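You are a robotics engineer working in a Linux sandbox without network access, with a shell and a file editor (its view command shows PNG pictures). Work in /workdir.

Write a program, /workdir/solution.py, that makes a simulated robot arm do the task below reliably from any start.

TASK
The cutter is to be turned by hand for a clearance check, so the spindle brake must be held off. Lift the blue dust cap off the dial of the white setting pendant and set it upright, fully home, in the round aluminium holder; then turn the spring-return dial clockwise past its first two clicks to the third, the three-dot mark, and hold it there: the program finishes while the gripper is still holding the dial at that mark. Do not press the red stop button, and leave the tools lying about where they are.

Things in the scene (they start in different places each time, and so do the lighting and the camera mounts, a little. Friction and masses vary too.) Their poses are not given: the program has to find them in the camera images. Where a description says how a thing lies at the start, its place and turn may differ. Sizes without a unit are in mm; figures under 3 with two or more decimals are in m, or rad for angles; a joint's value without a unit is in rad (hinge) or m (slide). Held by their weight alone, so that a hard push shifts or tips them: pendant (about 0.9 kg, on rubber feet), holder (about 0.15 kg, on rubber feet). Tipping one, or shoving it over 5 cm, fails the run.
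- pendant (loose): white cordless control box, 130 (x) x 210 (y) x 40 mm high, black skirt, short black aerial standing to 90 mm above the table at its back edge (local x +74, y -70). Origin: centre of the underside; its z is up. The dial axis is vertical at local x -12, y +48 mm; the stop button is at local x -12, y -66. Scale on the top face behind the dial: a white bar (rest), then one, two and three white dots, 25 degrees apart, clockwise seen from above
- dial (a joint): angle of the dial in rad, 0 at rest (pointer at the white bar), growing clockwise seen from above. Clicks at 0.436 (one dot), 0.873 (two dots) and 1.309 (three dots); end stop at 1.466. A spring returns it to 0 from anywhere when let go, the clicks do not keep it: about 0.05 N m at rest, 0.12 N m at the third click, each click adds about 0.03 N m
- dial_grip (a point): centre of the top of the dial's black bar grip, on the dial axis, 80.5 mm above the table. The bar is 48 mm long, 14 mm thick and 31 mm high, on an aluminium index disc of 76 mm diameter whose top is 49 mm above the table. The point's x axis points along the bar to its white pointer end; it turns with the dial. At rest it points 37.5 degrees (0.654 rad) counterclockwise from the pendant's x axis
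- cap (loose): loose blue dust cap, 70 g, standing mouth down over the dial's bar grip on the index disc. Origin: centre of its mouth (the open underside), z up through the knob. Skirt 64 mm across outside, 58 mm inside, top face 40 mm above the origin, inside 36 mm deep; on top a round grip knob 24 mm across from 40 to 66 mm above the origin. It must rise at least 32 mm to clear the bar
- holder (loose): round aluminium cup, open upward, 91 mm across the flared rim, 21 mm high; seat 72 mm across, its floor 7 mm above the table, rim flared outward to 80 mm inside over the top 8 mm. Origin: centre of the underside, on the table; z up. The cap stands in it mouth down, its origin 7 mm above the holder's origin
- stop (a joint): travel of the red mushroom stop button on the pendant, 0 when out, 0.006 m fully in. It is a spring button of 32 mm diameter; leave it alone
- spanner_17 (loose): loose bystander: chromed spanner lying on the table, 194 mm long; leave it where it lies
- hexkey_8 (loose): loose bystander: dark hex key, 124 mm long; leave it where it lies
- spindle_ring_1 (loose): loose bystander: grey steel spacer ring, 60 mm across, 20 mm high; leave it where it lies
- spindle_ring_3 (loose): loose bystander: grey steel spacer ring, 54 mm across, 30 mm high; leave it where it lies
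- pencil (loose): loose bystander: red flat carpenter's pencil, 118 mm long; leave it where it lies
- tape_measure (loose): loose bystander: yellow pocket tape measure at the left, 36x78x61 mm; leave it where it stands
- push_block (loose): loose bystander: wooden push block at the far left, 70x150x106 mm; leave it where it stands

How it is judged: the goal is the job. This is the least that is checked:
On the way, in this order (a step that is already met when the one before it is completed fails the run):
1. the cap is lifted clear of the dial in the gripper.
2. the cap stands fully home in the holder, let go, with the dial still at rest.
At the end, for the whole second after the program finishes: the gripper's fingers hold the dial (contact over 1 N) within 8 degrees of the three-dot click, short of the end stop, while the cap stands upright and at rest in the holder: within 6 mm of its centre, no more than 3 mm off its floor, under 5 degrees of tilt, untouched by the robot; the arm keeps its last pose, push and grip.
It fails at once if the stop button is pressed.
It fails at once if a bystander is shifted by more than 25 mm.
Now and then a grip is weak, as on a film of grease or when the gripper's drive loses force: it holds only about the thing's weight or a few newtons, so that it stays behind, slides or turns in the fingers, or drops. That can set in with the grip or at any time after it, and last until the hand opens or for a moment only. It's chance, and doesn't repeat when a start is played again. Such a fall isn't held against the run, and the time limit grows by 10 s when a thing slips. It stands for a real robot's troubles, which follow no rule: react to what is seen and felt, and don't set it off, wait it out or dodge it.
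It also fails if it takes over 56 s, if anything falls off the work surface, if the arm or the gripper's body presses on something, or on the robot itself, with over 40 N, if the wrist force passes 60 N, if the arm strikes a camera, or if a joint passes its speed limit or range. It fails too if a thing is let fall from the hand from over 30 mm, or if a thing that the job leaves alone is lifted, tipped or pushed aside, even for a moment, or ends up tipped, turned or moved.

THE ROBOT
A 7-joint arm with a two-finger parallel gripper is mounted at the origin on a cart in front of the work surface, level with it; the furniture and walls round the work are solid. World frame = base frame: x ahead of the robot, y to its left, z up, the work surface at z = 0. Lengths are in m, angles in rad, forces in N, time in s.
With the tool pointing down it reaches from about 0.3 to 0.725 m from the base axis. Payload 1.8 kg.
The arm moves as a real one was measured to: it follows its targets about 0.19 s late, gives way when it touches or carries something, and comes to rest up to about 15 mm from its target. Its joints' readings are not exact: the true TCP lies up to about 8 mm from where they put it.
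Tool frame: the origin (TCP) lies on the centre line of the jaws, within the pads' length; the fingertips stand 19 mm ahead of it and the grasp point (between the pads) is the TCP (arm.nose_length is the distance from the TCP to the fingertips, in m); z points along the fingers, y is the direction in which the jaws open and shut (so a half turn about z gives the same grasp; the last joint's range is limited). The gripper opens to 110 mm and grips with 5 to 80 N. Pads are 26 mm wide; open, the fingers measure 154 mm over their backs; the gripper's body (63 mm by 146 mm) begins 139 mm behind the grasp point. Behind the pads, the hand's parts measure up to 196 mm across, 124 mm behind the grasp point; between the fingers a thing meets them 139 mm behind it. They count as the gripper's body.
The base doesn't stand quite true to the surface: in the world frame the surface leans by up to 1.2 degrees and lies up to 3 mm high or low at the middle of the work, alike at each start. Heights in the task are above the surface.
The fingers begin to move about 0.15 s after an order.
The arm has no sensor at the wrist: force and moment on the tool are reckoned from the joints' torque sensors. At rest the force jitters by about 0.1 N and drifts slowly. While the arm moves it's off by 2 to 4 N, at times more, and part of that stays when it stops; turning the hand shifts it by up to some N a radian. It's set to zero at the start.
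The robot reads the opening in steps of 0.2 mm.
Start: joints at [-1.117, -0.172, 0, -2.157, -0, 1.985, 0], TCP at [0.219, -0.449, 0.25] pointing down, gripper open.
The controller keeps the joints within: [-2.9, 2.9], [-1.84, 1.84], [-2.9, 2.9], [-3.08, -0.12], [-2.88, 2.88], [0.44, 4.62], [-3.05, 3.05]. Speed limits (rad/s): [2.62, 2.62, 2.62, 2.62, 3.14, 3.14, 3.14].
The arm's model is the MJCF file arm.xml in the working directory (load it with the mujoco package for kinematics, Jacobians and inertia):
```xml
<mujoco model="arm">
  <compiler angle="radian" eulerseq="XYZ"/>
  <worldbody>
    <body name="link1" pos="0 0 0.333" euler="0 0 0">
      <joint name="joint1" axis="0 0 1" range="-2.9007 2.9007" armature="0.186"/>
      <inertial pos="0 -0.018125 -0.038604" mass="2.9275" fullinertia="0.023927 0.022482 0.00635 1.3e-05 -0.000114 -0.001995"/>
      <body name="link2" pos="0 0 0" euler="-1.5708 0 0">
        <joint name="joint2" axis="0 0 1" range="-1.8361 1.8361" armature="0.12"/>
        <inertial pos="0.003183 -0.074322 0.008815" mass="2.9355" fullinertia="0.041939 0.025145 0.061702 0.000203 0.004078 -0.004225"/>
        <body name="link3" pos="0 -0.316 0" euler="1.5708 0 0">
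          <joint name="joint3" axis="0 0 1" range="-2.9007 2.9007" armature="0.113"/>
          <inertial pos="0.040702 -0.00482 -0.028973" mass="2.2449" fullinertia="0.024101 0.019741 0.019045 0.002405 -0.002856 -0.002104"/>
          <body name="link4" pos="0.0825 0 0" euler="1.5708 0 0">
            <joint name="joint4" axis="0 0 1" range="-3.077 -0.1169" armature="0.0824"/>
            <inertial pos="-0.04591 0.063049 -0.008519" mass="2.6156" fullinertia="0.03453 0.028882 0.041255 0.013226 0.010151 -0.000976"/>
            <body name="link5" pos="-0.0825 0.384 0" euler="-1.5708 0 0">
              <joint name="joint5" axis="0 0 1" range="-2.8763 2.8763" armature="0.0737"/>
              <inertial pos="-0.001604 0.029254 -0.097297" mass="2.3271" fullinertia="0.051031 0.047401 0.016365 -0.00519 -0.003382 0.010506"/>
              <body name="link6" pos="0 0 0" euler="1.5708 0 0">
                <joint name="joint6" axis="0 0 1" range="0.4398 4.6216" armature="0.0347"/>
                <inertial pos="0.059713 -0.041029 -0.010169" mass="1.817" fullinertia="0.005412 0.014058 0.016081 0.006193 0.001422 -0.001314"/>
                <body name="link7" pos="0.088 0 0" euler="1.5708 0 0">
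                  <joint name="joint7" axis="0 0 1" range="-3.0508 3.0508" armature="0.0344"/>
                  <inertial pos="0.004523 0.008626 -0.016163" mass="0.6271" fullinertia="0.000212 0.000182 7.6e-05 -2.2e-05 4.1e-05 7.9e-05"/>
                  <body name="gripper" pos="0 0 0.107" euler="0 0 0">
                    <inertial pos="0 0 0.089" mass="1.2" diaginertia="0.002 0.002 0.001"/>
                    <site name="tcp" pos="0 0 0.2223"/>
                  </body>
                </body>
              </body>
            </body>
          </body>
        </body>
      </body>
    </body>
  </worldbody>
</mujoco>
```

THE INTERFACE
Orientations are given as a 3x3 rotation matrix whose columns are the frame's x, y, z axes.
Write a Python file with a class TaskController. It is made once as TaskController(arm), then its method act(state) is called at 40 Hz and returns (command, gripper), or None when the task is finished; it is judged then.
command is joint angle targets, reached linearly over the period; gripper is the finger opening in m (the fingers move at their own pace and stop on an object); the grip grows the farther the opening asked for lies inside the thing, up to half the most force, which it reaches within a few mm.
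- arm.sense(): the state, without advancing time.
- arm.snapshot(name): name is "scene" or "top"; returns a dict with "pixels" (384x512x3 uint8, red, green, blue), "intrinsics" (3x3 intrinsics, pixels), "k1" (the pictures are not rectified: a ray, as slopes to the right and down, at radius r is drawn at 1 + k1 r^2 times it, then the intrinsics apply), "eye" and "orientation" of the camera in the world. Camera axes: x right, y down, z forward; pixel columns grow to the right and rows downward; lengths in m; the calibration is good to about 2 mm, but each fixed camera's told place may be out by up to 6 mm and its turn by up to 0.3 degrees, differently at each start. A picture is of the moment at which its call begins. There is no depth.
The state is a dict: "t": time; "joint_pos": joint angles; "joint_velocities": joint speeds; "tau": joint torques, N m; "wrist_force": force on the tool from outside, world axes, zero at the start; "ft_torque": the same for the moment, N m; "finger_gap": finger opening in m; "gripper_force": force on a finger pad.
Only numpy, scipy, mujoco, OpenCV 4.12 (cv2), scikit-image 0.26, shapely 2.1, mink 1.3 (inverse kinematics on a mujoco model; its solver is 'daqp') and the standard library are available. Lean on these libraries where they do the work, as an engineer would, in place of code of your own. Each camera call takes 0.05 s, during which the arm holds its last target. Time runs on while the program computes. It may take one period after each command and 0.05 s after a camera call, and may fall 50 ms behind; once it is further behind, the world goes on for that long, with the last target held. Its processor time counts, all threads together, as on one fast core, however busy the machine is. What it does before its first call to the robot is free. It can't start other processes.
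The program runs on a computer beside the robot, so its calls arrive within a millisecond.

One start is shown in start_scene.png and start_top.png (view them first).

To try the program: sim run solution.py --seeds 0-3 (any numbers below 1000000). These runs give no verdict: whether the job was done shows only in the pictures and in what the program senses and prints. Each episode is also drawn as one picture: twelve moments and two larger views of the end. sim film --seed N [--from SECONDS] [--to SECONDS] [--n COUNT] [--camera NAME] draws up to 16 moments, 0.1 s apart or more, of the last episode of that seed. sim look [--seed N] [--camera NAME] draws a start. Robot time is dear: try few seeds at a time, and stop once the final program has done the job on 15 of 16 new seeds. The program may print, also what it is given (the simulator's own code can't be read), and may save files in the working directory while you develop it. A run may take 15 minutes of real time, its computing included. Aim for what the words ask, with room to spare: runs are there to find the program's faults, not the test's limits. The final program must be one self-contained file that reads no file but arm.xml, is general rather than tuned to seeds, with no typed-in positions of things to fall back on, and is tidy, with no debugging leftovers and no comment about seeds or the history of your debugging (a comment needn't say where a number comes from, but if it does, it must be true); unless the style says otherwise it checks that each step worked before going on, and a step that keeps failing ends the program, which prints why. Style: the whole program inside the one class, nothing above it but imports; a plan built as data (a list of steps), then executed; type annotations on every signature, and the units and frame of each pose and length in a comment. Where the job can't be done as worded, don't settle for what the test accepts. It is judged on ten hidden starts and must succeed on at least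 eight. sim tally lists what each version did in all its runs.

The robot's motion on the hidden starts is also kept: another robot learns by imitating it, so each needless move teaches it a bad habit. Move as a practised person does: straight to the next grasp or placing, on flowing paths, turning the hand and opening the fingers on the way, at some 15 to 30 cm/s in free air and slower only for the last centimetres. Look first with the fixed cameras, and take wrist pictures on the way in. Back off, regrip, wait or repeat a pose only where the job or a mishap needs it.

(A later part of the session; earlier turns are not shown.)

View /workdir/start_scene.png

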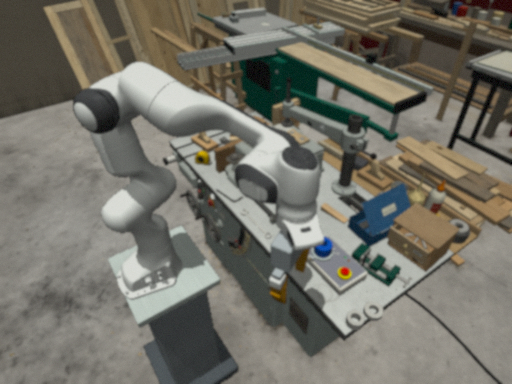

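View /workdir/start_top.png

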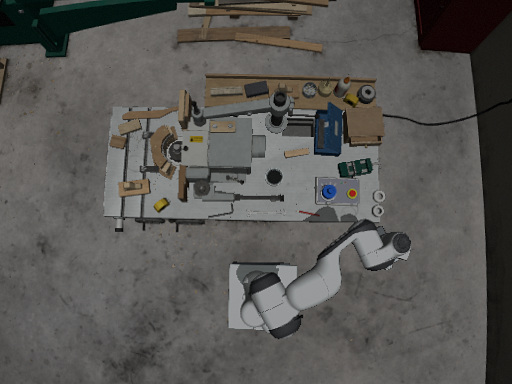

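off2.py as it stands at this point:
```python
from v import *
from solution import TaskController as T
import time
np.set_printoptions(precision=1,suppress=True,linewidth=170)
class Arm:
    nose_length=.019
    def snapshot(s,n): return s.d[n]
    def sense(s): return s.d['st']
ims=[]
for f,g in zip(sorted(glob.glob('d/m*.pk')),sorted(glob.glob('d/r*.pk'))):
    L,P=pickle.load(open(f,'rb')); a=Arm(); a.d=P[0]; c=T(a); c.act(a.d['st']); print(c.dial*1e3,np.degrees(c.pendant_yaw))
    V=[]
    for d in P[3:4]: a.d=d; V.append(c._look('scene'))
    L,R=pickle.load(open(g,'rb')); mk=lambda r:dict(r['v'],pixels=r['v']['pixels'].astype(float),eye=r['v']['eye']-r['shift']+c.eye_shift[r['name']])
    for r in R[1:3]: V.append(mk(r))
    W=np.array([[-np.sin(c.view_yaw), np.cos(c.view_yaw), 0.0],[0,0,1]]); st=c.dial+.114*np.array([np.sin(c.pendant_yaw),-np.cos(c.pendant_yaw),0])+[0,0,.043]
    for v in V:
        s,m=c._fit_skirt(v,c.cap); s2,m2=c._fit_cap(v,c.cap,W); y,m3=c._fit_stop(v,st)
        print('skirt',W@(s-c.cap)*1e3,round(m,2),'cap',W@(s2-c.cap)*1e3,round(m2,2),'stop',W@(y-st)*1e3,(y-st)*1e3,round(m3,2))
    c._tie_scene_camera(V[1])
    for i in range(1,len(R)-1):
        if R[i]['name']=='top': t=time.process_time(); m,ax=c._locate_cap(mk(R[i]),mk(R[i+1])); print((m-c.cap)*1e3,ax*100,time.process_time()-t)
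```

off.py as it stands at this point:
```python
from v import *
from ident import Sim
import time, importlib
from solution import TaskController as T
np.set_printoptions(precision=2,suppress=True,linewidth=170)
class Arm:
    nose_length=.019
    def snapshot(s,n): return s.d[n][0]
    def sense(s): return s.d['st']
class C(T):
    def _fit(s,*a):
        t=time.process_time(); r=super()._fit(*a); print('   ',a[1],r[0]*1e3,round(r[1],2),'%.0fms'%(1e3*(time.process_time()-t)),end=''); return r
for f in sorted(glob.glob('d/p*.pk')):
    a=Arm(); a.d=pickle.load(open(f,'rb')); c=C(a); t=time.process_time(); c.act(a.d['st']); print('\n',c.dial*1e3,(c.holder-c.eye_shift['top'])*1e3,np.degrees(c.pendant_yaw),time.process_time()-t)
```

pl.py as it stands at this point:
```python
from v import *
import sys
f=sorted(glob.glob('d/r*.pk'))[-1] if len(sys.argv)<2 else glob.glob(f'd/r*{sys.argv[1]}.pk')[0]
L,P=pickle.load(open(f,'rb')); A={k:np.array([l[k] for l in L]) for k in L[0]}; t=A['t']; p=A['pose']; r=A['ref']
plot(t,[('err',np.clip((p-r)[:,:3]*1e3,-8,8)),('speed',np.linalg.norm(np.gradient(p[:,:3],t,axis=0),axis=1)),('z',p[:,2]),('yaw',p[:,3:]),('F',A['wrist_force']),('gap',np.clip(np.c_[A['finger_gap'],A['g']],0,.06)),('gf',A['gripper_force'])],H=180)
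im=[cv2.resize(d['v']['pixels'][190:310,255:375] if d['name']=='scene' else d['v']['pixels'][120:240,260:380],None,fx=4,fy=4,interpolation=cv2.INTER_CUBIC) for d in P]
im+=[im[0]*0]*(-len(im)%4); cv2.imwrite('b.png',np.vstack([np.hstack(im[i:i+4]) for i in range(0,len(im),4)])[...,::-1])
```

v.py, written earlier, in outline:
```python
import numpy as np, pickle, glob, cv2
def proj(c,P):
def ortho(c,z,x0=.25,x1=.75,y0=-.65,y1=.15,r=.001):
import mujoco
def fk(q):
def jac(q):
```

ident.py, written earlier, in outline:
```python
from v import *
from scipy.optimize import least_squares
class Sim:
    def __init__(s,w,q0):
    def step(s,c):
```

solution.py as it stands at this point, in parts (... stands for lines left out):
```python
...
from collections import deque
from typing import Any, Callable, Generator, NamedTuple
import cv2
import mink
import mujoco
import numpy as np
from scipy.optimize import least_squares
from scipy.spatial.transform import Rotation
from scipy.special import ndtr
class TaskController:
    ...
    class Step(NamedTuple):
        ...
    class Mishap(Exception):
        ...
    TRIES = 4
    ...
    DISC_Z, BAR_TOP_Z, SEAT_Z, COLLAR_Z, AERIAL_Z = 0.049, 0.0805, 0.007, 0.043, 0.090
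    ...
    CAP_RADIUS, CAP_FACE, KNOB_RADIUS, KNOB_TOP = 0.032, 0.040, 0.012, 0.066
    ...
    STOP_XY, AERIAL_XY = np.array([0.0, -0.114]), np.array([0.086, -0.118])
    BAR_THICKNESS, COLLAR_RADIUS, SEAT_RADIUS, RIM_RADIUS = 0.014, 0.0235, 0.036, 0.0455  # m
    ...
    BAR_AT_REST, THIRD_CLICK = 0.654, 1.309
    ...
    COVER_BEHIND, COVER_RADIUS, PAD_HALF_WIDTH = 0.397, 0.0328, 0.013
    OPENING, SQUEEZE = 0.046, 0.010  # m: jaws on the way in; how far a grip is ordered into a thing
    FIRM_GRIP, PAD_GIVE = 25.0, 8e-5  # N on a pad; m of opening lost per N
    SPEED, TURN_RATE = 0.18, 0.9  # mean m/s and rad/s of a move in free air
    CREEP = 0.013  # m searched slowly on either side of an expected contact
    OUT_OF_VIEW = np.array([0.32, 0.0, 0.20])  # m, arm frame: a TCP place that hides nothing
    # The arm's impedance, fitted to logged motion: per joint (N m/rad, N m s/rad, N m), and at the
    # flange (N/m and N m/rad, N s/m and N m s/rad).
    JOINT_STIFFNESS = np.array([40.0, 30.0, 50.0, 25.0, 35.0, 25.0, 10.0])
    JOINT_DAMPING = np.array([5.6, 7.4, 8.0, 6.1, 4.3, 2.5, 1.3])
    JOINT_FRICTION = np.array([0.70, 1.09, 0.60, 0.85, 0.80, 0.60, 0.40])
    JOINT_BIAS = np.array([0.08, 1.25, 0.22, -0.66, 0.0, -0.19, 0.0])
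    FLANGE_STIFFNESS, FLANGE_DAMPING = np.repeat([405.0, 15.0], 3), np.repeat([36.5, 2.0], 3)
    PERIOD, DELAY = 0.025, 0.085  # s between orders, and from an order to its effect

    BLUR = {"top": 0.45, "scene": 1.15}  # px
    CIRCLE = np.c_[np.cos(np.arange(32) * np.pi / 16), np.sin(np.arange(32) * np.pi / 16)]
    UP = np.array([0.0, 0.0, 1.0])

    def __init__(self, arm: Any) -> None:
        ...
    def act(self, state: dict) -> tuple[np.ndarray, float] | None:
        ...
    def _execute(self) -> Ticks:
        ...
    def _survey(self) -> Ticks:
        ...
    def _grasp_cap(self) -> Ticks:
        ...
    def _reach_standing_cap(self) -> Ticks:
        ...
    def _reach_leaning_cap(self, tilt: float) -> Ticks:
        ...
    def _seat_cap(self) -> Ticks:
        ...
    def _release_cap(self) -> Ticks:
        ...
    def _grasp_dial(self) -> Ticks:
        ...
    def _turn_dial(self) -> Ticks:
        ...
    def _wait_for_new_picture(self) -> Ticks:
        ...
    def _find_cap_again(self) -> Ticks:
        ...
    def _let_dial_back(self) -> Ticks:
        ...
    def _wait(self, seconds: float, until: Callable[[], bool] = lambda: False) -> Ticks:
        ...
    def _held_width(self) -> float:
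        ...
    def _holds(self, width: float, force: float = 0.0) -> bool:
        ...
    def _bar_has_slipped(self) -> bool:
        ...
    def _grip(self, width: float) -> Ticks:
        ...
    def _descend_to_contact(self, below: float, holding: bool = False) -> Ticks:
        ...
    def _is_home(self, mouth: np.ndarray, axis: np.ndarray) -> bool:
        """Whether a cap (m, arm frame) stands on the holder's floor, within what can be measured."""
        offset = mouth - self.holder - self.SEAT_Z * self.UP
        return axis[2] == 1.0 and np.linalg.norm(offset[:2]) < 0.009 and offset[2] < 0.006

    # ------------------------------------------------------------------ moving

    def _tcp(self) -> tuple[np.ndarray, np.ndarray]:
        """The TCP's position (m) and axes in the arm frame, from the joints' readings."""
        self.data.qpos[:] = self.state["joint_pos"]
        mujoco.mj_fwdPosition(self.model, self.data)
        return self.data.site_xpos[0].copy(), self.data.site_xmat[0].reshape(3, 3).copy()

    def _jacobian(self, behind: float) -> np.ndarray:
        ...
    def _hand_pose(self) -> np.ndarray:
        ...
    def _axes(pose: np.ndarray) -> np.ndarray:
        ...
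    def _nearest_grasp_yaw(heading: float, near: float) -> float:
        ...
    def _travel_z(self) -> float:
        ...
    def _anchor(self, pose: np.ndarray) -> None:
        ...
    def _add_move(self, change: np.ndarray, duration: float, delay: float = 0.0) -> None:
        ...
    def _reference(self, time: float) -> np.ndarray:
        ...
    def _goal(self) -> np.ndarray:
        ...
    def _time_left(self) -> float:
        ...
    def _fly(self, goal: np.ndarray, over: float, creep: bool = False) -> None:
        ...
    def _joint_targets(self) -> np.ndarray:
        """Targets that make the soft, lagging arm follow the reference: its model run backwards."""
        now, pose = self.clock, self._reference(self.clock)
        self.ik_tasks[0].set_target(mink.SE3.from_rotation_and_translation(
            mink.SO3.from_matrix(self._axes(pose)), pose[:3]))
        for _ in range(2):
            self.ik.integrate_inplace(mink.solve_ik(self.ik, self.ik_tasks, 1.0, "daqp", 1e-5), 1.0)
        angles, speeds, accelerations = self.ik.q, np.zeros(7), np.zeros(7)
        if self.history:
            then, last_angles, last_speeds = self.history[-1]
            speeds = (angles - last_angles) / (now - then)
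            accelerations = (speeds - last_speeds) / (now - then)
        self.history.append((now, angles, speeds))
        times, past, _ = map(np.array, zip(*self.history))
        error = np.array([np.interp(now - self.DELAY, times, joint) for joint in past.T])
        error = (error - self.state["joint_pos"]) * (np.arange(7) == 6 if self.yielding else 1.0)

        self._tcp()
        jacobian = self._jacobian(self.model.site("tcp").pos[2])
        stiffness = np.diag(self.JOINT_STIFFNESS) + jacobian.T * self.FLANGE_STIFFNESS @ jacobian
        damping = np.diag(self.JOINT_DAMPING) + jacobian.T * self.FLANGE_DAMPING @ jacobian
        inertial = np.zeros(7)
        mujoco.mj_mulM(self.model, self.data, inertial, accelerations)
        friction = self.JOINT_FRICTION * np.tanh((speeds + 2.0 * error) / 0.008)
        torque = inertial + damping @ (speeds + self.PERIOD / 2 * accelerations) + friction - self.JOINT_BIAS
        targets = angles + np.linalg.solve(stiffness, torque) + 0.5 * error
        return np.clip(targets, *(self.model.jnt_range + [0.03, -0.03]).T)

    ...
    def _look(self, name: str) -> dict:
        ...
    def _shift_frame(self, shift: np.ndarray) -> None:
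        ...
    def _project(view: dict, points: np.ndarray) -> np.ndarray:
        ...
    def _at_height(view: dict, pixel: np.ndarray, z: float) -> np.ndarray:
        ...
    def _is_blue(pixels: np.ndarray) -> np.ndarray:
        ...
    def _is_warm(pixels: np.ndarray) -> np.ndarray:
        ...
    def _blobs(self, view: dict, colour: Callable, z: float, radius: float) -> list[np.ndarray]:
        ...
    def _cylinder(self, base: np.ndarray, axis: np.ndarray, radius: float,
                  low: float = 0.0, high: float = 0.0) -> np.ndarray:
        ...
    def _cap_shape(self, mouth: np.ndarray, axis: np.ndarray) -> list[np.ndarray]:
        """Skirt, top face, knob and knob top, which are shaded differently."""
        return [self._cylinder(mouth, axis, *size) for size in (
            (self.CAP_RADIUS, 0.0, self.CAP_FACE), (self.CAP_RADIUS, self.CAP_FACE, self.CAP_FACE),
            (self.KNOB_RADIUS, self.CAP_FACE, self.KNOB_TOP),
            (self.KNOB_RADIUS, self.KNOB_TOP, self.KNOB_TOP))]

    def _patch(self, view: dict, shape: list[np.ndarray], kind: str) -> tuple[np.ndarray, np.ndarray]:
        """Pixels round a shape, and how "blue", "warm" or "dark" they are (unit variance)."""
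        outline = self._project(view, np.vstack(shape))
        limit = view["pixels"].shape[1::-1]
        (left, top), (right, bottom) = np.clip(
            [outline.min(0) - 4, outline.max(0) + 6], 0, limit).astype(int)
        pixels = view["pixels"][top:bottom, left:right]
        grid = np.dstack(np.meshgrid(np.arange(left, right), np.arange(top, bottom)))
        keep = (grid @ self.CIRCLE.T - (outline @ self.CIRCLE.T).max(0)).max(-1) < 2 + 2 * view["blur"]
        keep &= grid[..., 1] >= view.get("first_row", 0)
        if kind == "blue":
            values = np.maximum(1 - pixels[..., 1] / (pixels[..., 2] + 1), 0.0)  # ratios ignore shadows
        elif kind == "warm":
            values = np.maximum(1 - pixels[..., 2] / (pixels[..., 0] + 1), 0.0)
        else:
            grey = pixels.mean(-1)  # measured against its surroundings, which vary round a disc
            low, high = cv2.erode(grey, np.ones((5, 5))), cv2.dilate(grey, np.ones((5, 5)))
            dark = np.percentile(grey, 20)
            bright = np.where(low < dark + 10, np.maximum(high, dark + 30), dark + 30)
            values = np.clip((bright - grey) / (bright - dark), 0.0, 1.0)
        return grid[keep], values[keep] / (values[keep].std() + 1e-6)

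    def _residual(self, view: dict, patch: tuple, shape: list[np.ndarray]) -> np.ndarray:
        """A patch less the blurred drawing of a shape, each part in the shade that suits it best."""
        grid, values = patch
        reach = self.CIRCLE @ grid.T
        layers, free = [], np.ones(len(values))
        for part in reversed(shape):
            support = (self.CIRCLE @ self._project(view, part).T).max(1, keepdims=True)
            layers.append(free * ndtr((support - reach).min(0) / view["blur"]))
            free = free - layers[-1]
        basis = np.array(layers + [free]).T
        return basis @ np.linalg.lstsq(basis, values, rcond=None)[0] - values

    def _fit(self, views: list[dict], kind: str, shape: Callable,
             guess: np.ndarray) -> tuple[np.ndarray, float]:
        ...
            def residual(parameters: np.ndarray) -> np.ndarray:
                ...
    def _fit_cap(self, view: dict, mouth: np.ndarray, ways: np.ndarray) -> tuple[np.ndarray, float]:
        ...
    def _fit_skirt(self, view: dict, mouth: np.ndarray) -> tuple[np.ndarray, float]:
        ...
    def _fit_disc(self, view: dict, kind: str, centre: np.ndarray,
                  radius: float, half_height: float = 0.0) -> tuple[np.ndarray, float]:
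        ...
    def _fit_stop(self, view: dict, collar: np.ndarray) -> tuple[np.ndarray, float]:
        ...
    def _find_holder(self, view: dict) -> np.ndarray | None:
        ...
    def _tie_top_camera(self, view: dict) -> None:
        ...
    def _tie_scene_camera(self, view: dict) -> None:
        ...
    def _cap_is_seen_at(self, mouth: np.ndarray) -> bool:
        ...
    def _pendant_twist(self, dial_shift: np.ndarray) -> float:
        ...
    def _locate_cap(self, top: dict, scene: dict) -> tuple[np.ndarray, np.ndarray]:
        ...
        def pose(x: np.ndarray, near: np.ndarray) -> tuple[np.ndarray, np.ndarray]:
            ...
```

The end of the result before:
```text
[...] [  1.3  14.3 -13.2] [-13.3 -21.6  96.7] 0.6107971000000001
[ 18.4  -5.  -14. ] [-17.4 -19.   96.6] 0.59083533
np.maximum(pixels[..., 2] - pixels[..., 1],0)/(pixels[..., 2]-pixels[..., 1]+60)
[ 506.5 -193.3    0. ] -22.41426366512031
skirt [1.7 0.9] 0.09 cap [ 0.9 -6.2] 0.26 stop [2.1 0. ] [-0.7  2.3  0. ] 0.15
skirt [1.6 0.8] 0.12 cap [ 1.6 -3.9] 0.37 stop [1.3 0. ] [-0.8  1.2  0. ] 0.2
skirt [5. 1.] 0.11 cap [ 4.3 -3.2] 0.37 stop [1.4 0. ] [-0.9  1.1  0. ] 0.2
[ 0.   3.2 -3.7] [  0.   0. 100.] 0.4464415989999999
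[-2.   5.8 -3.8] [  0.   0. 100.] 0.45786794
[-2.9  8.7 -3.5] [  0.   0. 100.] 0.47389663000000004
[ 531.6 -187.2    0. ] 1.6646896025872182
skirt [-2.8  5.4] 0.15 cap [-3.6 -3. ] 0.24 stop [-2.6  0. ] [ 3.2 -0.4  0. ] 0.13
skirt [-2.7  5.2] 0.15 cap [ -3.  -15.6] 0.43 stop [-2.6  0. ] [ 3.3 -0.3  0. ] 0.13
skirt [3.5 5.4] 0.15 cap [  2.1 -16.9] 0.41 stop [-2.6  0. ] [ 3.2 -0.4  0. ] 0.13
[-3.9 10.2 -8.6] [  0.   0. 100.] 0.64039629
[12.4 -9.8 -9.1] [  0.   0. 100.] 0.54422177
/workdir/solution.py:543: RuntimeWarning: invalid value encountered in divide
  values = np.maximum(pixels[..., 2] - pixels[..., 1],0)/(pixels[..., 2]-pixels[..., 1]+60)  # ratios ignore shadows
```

```bash
cd /workdir; export OMP_NUM_THREADS=1; wc solution.py; cat >> off2.py <<'E'
    for v,sh in ((V[0],None),):
        v=dict(v); y,_=c._fit_stop(v,st); v['eye']=v['eye']+st-y
        u=c._project(v,c.cap).astype(int)+[-14,-20]; p=v['pixels'][u[1]:u[1]+30,u[0]:u[0]+30]; row=[]
        for q in (p,np.dstack([np.clip((p[...,2]-p[...,1])*3,0,255)]*3)):
            q=cv2.resize(q.astype(np.uint8),None,fx=28,fy=28,interpolation=0)
            for w in (c._project(v,np.vstack(c._cap_shape(c.cap,c.UP)))-u+.5)*28: cv2.circle(q,tuple(w.astype(int)),3,(255,0,0),-1)
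            row.append(q)
        ims.append(np.hstack(row))
cv2.imwrite('a.png',np.vstack(ims)[...,::-1])
E
python off2.py >/dev/null
```

View /workdir/a.png

```text
  686  4398 37964 solution.py
```

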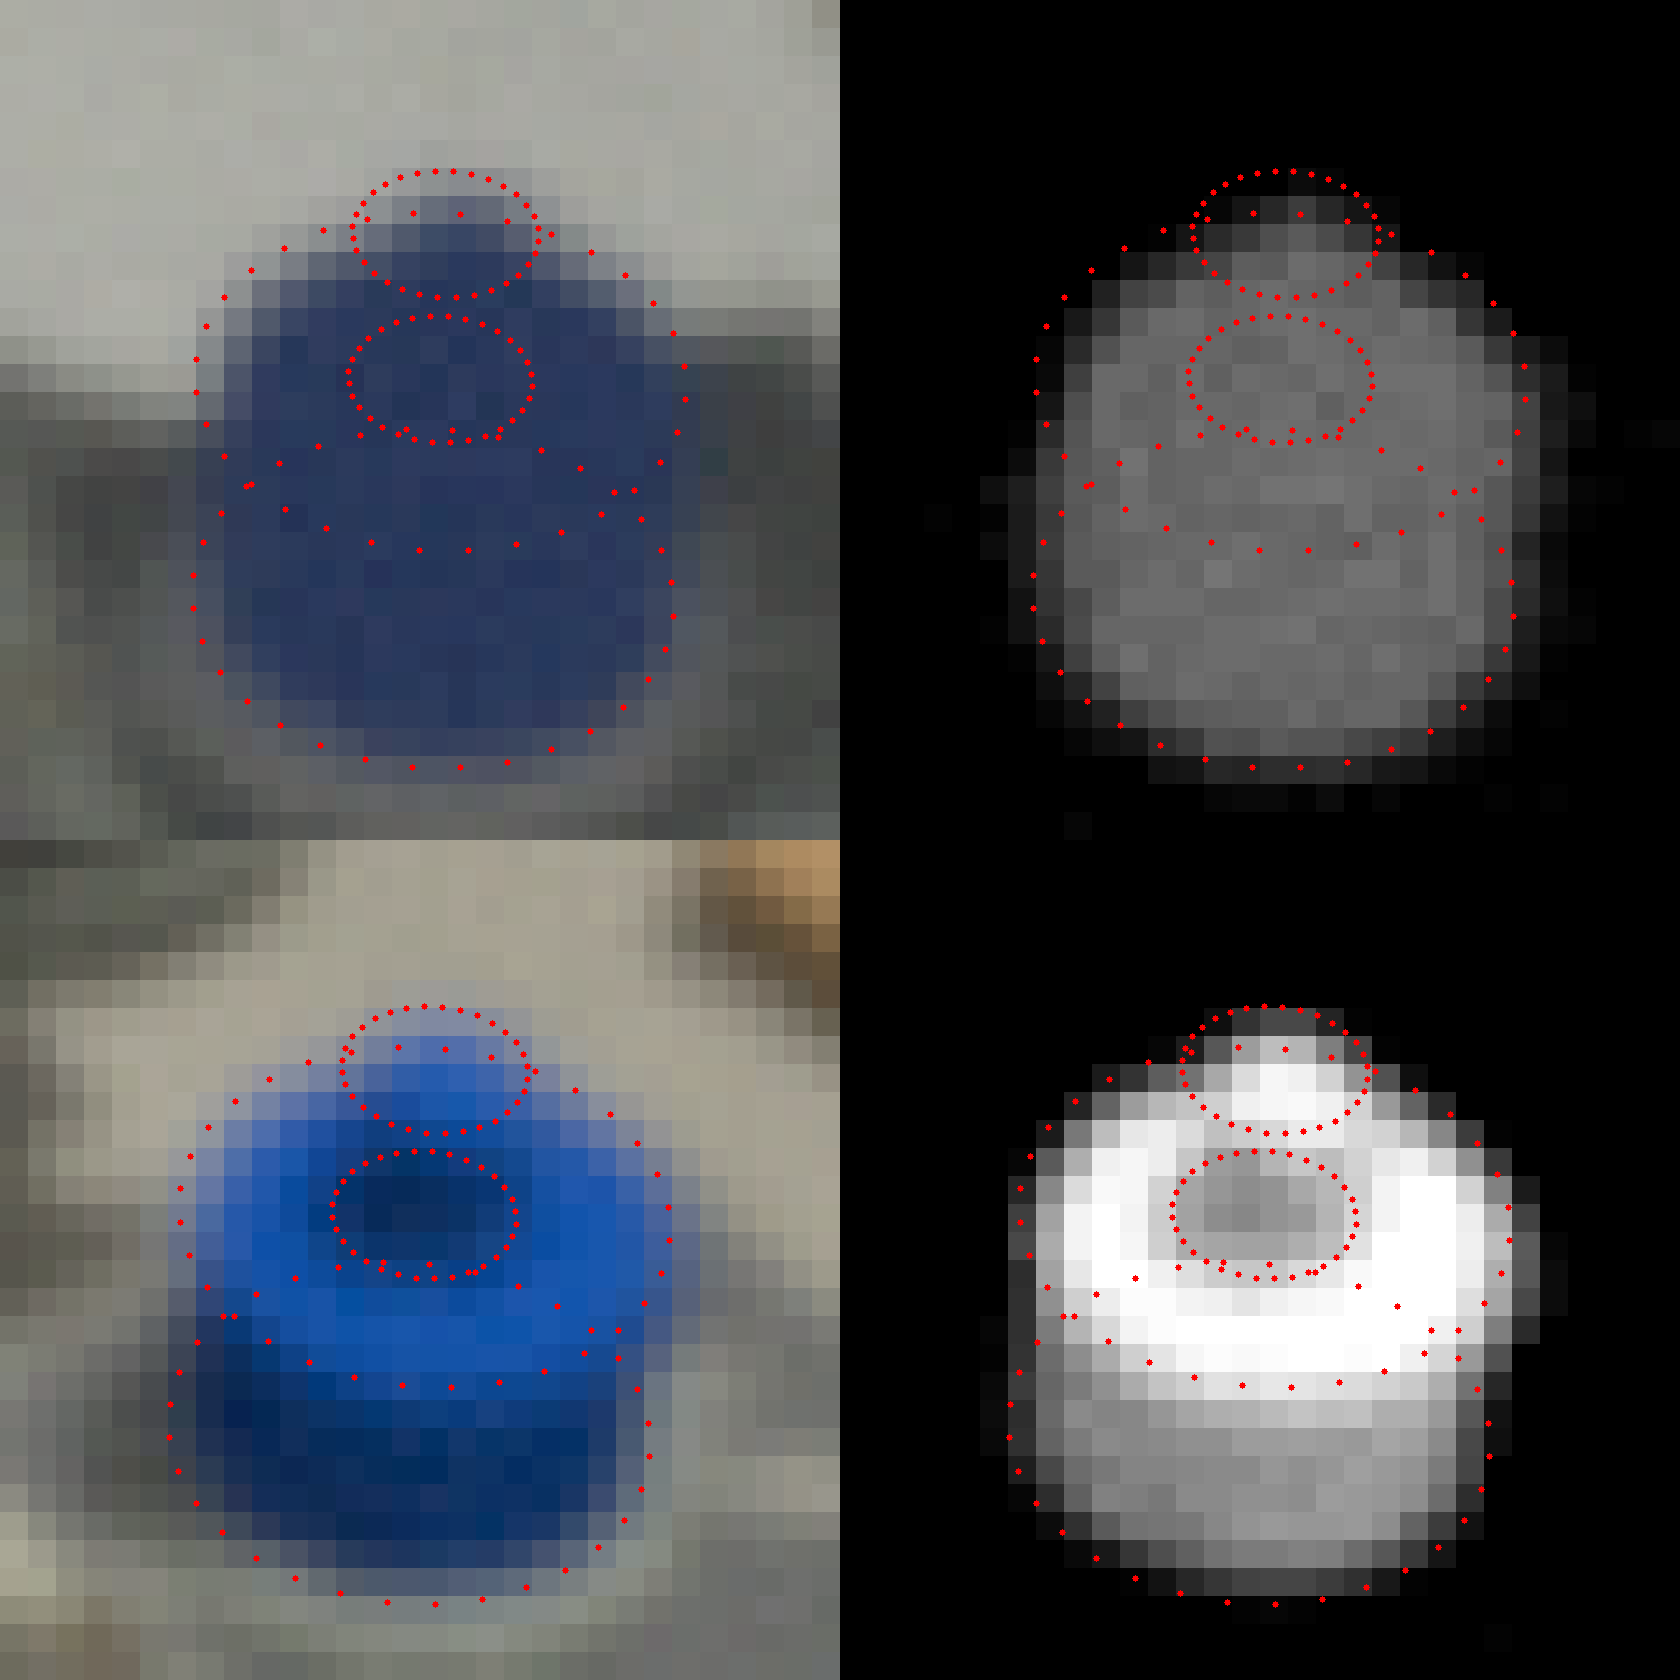

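```bash
cd /workdir; export OMP_NUM_THREADS=1; python - <<'E'
s=open('solution.py').read()
def rep(a,b):
    global s
    assert s.count(a)>=1,a
    s=s.replace(a,b)
rep("""            values = np.maximum(1 - pixels[..., 1] / (pixels[..., 2] + 1), 0.0)  # ratios ignore shadows
""","""            tint = np.maximum(pixels[..., 2] - pixels[..., 1], 0.0)
            values = tint / (tint + 60)  # levels off, so that shadows matter little
""")
rep("""        return grid[keep], values[keep] / (values[keep].std() + 1e-6)""","""        fringe = 0.45 * view["blur"] ** 2 * (kind == "blue")  # px: the bright ground bleeds into blue
        return grid[keep], values[keep] / (values[keep].std() + 1e-6), fringe""")
rep("-> tuple[np.ndarray, np.ndarray]:\n        \"\"\"Pixels round a shape, and how \"blue\", \"warm\" or \"dark\" they are (unit variance).","-> tuple:\n        \"\"\"Pixels round a shape, how \"blue\", \"warm\" or \"dark\" they are, and the outline's loss.")
rep("""        grid, values = patch
        reach = self.CIRCLE @ grid.T
""","""        grid, values, fringe = patch
        reach = self.CIRCLE @ grid.T + fringe
""")
open('solution.py','w').write(s)
E
python off2.py; python off.py | grep -v dark;  python mk.py; sim run dev.py --seeds 0-1; python pl.py
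```

View /workdir/a.png

View /workdir/b.png

```text
[ 506.8 -193.5    0. ] -22.573346639783008
skirt [ 1.9 -2.2] 0.14 cap [ 1.2 -4.8] 0.16 stop [2.1 0. ] [-0.6  2.4  0. ] 0.15
skirt [ 1.8 -2.4] 0.11 cap [ 1.9 -2.8] 0.33 stop [1.4 0. ] [-0.7  1.2  0. ] 0.2
skirt [ 5.2 -2.2] 0.12 cap [ 4.5 -2.2] 0.34 stop [1.4 0. ] [-0.9  1.2  0. ] 0.2
[-0.7  3.8  1.1] [  0.   0. 100.] 0.4634976499999999
[-2.3  6.2  0.9] [  0.   0. 100.] 0.50155419
[-3.1  9.1  1.3] [  0.   0. 100.] 0.46477427000000016
[ 531.8 -187.3    0. ] 1.5505199354276795
skirt [-2.8  2.3] 0.13 cap [-3.3 -0.8] 0.15 stop [-2.5  0. ] [ 3.2 -0.2  0. ] 0.13
skirt [-2.7  2.1] 0.13 cap [-3.  -5.7] 0.38 stop [-2.5  0. ] [ 3.2 -0.2  0. ] 0.13
skirt [3.5 2.3] 0.12 cap [ 2.7 -5.9] 0.37 stop [-2.5  0. ] [ 3.2 -0.2  0. ] 0.13
[-4.8  8.5 -3.3] [  0.   0. 100.] 0.5483597099999997
[ 11.7 -10.4  -3.9] [  0.   0. 100.] 0.46792795
 [ 531.78 -187.32    0.  ] [600.79  -5.49   0.  ] 1.5505199354276795 0.03963008000000001
 [537.19 -87.49   0.  ] [ 473.67 -439.85    0.  ] -7.601211749438784 0.033904880000000026
 [ 547.79 -106.58    0.  ] [ 429.22 -433.19    0.  ] -20.21731720736904 0.034026790000000084
 [ 506.82 -193.49    0.  ] [ 432.65 -421.92    0.  ] -22.573346639783008 0.02975583000000004
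 [ 505.96 -194.49    0.  ] [560.51 -23.24   0.  ] -15.748540168792307 0.029557460000000035
 [ 499.54 -300.76    0.  ] [ 554.22 -151.49    0.  ] -20.98311068532465 0.02956647999999995
 [557.51 -85.45   0.  ] [ 438.14 -389.26    0.  ] -12.853120210876943 0.02936948000000006
 [ 539.37 -133.81    0.  ] [ 502.65 -392.54    0.  ] -17.05538605418409 0.028125469999999986
seed 0: ran (10.72 s)
  peaks (forces smoothed over 0.04 s; joint_speed as a share of its limit): {'wrist_N': 7.49, 'joint_speed': 0.54}
  printed:
    id 1799221621838051931
    0.05 fit dark [ 0.9 -0. ] 0.36
    0.05 fit dark [ 0.6 -3.1] 0.22
    0.05 fit blue [ 0.6 -0.3] 0.14
    0.05 fit warm [0.1 0.2] 0.11
    2.77 shift [-0.  -0.  -0.5]
    2.90 fit blue [ 1.9 -2. ] 0.11
    2.90 fit warm [1.9 1.2] 0.21
    3.10 fit blue [2.8 0.7] 0.12
    3.10 shift [ 3.3 -2.9  0. ]
    5.53 home [ 0.9 -0.5  0.9] [0. 0. 1.] dial [ 0.51  -0.196 -0.001] holder [ 0.435 -0.425 -0.001]
    5.58 fit blue [ 1.5 -5.8] 0.14
    9.35 fit warm [-2.3  3.6] 0.21
    9.35 twist -1.8 [-1.  -2.5 -0.1] dial deg 73.0 0.011988 39.98328504918163
    The cap is in the holder and the dial is held at the third click.
seed 1: ran (10.25 s)
  peaks (forces smoothed over 0.04 s; joint_speed as a share of its limit): {'wrist_N': 8.15, 'joint_speed': 0.54}
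  printed:
    id 1799221622014565480
    0.05 fit dark [-5.  9.] 0.46
    0.05 fit dark [ 0.6 -2.2] 0.26
    0.05 fit blue [-0.2  0.6] 0.14
    0.05 fit warm [-0.2  0.5] 0.14
    2.90 shift [-0.  -0.  -0.6]
    3.02 fit blue [-2.9  2.3] 0.12
    3.02 fit warm [-0.5  0.4] 0.13
    3.23 fit blue [6.1 0.4] 0.13
    3.23 shift [ 5.6 -5.2  0. ]
    5.35 home [ 0.5 -1.1 -0. ] [0. 0. 1.] dial [ 0.537 -0.193 -0.001] holder [ 0.611 -0.02  -0.001]
    5.40 fit blue [0.2 4.5] 0.12
    8.88 fit warm [-3.6  2.3] 0.13
    8.88 twist -1.3 [-1.  -2.8 -0. ] dial deg 73.6 0.011988 39.98417123212769
    The cap is in the holder and the dial is held at the third click.
seed 0 drawn, picture: /workdir/pics/film_14_0.png
seed 1 drawn, picture: /workdir/pics/film_14_1.png
2 run
```

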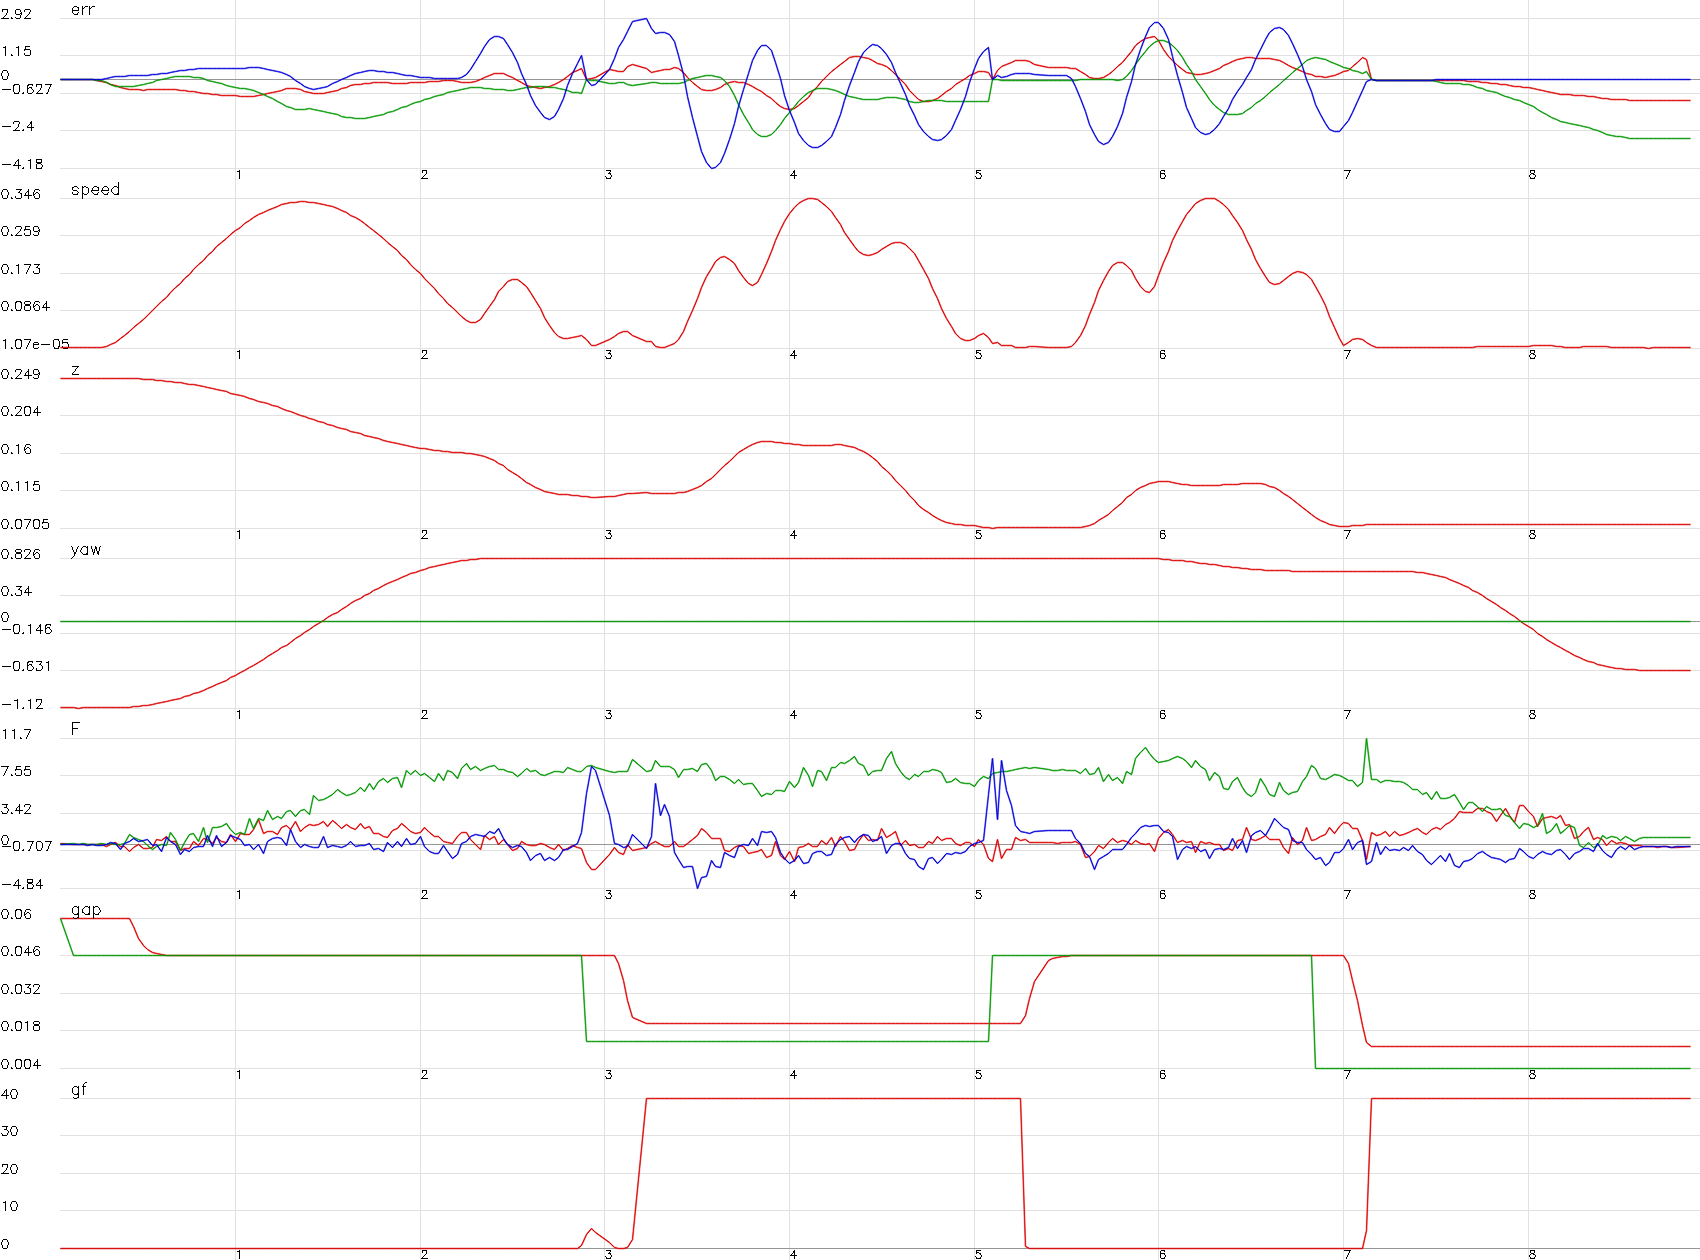

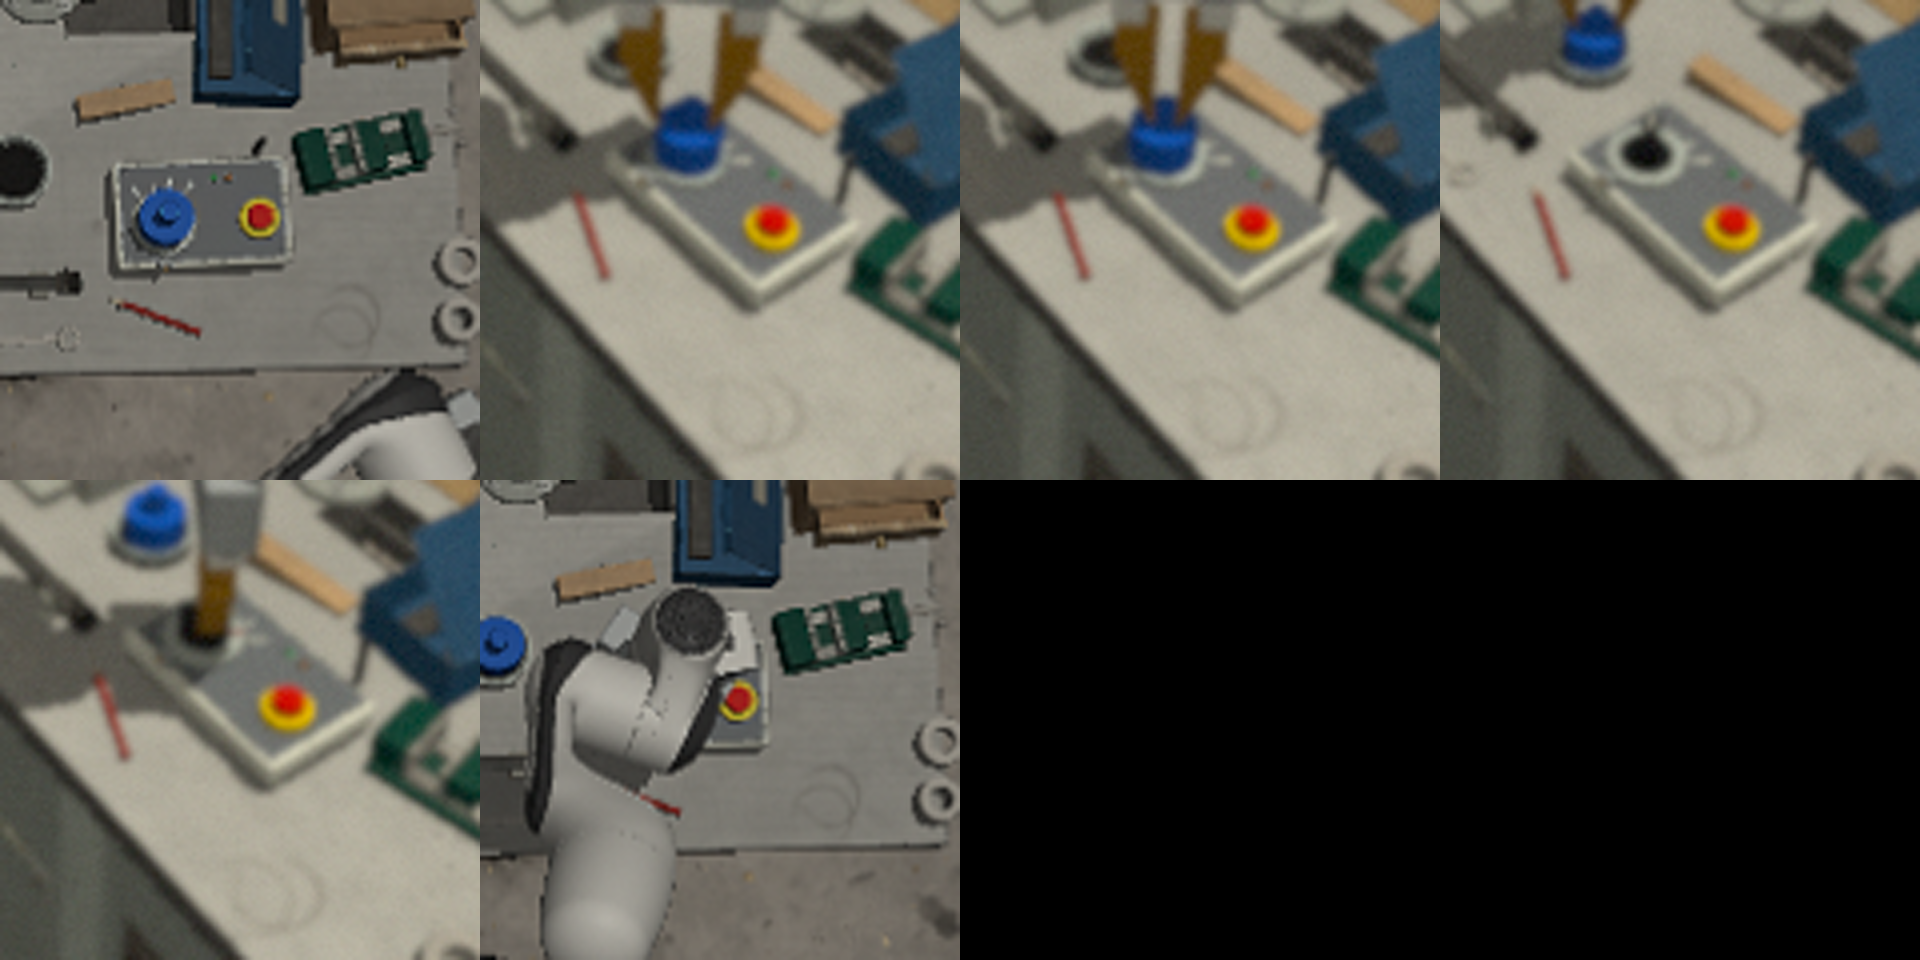

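```bash
cd /workdir; export OMP_NUM_THREADS=1; cat > tune.py <<'E'
from v import *
from ident import Sim
np.set_printoptions(precision=2,suppress=True,linewidth=170)
class Arm: nose_length=.019
st=pickle.load(open(sorted(glob.glob('d/p*.pk'))[0],'rb'))['st']
def go(subs):
    s=open('solution.py').read()
    for a,b in subs: assert a in s,a; s=s.replace(a,b)
    n={}; exec(s,n); c=n['TaskController'](Arm()); S=Sim(np.load('w.npy'),st['joint_pos']); c.state=st; c._anchor(c._hand_pose()); E=[];F=[]
    for g,o,cr in [([.5,-.2,.108,.78,0],.158,1),([.43,-.42,.066,.78,0],.167,1),([.5,-.2,.075,.3,0],.124,0),([.58,-.03,.066,.78,0],.167,1),([.53,-.19,.075,.6,0],.124,0)]:
        c._fly(np.array(g),o,cr)
        while c._time_left()>-.1:
            S.step(c._joint_targets()); c.state=dict(joint_pos=S.d.qpos.copy()); c.clock+=.025
            E.append((c._hand_pose()-c._reference(c.clock-c.DELAY))[:3]*1e3)
        F.append(np.abs(E[-1]).max())
    print([b for a,b in subs],np.abs(E).max(0),np.std(E,0),np.array(F))
for kp in ('0.0','0.25','0.5'):
  for d in ('0.085','0.1','0.11'):
    for lead in ('/ 2','* 0'):
      go([('+ 0.5 * error',f'+ {kp} * error'),('0.025, 0.085',f'0.025, {d}'),('self.PERIOD / 2',f'self.PERIOD {lead}')])
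E
python tune.py
```

```bash
cd /workdir; sim run dev.py --seeds 2-5 | grep -v "dark\|drawn"
```

```text
['+ 0.0 * error', '0.025, 0.085', 'self.PERIOD / 2'] [1.85 2.59 3.16] [0.65 0.99 1.26] [0.44 0.75 1.16 1.07 1.28]
['+ 0.0 * error', '0.025, 0.085', 'self.PERIOD * 0'] [1.99 3.52 3.88] [0.69 1.21 1.52] [0.2  0.36 1.17 0.36 1.12]
['+ 0.0 * error', '0.025, 0.1', 'self.PERIOD / 2'] [3.02 5.27 4.22] [0.88 1.55 1.48] [0.44 0.76 1.23 1.07 1.42]
['+ 0.0 * error', '0.025, 0.1', 'self.PERIOD * 0'] [2.7  4.97 4.06] [0.8  1.42 1.43] [0.2  0.36 1.01 0.36 1.01]
['+ 0.0 * error', '0.025, 0.11', 'self.PERIOD / 2'] [5.43 8.28 6.11] [1.54 2.81 2.21] [0.45 0.76 1.24 1.07 1.47]
['+ 0.0 * error', '0.025, 0.11', 'self.PERIOD * 0'] [5.08 7.72 5.54] [1.46 2.64 2.03] [0.2  0.35 0.97 0.36 1.06]
['+ 0.25 * error', '0.025, 0.085', 'self.PERIOD / 2'] [1.72 2.66 3.12] [0.6  0.89 1.4 ] [0.33 0.51 1.19 0.9  1.34]
['+ 0.25 * error', '0.025, 0.085', 'self.PERIOD * 0'] [1.83 3.36 3.76] [0.61 1.05 1.65] [0.24 0.62 1.01 0.57 1.09]
['+ 0.25 * error', '0.025, 0.1', 'self.PERIOD / 2'] [2.78 4.85 4.05] [0.79 1.37 1.46] [0.42 0.67 1.46 0.92 1.25]
['+ 0.25 * error', '0.025, 0.1', 'self.PERIOD * 0'] [2.45 4.55 3.95] [0.71 1.22 1.42] [0.18 0.49 1.02 0.45 1.14]
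['+ 0.25 * error', '0.025, 0.11', 'self.PERIOD / 2'] [4.53 7.44 5.65] [1.33 2.37 2.03] [0.48 0.79 1.37 0.71 1.14]
['+ 0.25 * error', '0.025, 0.11', 'self.PERIOD * 0'] [4.25 6.87 5.12] [1.23 2.21 1.84] [0.25 0.41 0.94 0.53 1.23]
['+ 0.5 * error', '0.025, 0.085', 'self.PERIOD / 2'] [1.59 2.69 3.51] [0.61 0.82 1.58] [0.45 0.75 1.17 0.76 1.14]
['+ 0.5 * error', '0.025, 0.085', 'self.PERIOD * 0'] [2.06 3.3  4.08] [0.6  0.95 1.82] [0.56 0.96 0.77 0.97 0.95]
['+ 0.5 * error', '0.025, 0.1', 'self.PERIOD / 2'] [2.64 4.61 3.96] [0.75 1.23 1.49] [0.39 0.57 1.39 0.85 1.12]
['+ 0.5 * error', '0.025, 0.1', 'self.PERIOD * 0'] [2.31 4.29 3.92] [0.67 1.09 1.46] [0.36 0.64 1.15 0.65 1.32]
['+ 0.5 * error', '0.025, 0.11', 'self.PERIOD / 2'] [3.9  6.81 5.26] [1.18 2.06 1.94] [0.48 0.74 1.21 0.6  0.96]
['+ 0.5 * error', '0.025, 0.11', 'self.PERIOD * 0'] [3.66 6.28 4.81] [1.08 1.91 1.73] [0.3  0.42 1.06 0.6  1.14]
```

```text
seed 2: ran (12.42 s)
  peaks (forces smoothed over 0.04 s; joint_speed as a share of its limit): {'wrist_N': 7.27, 'joint_speed': 0.54}
  printed:
    id 1799221694670949880
    0.05 fit blue [-0.5  0.1] 0.18
    0.05 fit warm [ 0.3 -0.2] 0.14
    3.25 shift [0.  0.  0.1]
    3.38 fit blue [ 5.5 -1.4] 0.13
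    3.38 fit warm [0.9 3. ] 0.17
    3.58 fit blue [4.6 1.3] 0.11
    3.58 shift [ 4.7 -4.   0. ]
    6.62 home [ 0.3 -0.5  0.8] [0. 0. 1.] dial [ 0.552 -0.111  0.   ] holder [ 0.429 -0.438  0.   ]
    6.67 fit blue [ 0.6 -3.3] 0.15
    11.05 fit warm [-1.1  4.1] 0.17
    11.05 twist -1.7 [-0.7 -3.5 -0. ] dial deg 73.3 0.011988 39.982625404402086
    The cap is in the holder and the dial is held at the third click.
seed 3: ran (12.5 s)
  peaks (forces smoothed over 0.04 s; joint_speed as a share of its limit): {'wrist_N': 9.4, 'joint_speed': 0.54}
  printed:
    id 1799221694337668710
    0.05 fit blue [0.1 0. ] 0.16
    0.05 fit warm [ 0.3 -0.5] 0.16
    3.27 shift [0.  0.  0.5]
    3.40 fit blue [-1.3 -3.7] 0.14
    3.40 fit warm [2.7 4.7] 0.1
    3.60 fit blue [6.1 1.4] 0.13
    3.60 shift [ 5.7 -4.7  0. ]
    6.70 home [-1.   1.  -0.3] [0. 0. 1.] dial [ 0.543 -0.092  0.   ] holder [ 0.479 -0.437  0.   ]
    6.75 fit blue [1.2 2.8] 0.15
    11.12 fit warm [0.3 0.6] 0.18
    11.12 twist 0.3 [-0.6 -2.6 -0.1] dial deg 75.2 0.011988 39.988090600134
    The cap is in the holder and the dial is held at the third click.
seed 4: ran (9.77 s)
  peaks (forces smoothed over 0.04 s; joint_speed as a share of its limit): {'wrist_N': 8.98, 'joint_speed': 0.54}
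  printed:
    id 1799221694306015871
    0.05 fit blue [0.1 0.2] 0.16
    0.05 fit warm [ 0.1 -0.2] 0.08
    2.70 shift [-0.  -0.  -2.1]
    2.83 fit blue [ 3.5 -3.8] 0.14
    2.83 fit warm [1.8 2.4] 0.13
    3.02 fit blue [3.4 0.4] 0.12
    3.02 shift [ 3.3 -3.5  0. ]
    5.00 home [ 0.4 -1.1  0.3] [0. 0. 1.] dial [ 0.503 -0.304 -0.002] holder [ 0.566 -0.159 -0.002]
    5.05 fit blue [2.1 2.9] 0.12
    8.40 fit warm [-0.5  0.9] 0.14
    8.40 twist -0.1 [-1.6 -2.6 -0.1] dial deg 74.8 0.011988 39.98528569163227
    The cap is in the holder and the dial is held at the third click.
seed 5: ran (9.9 s)
  peaks (forces smoothed over 0.04 s; joint_speed as a share of its limit): {'wrist_N': 7.42, 'joint_speed': 0.54}
  printed:
    id 1799221694135472472
    0.05 fit blue [-0.9  0.2] 0.15
    0.05 fit warm [-0.5 -1. ] 0.15
    2.77 shift [-0.  -0.  -0.6]
    2.90 fit blue [0.1 2. ] 0.16
    2.90 fit warm [-0.3  0.8] 0.09
    3.10 fit blue [3.8 1.2] 0.17
    3.10 shift [ 4.  -3.7  0. ]
    5.05 home [ 1.1 -0.4  5.7] [0. 0. 1.] dial [ 0.51  -0.198 -0.001] holder [ 0.568 -0.028 -0.001]
    5.10 fit blue [ 2.3 -2.4] 0.16
    8.53 fit warm [-1.5  2.1] 0.09
    8.53 twist -0.9 [-1.1 -2.7 -0.1] dial deg 74.1 0.011988 39.99134844834856
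    The cap is in the holder and the dial is held at the third click.
4 run
```

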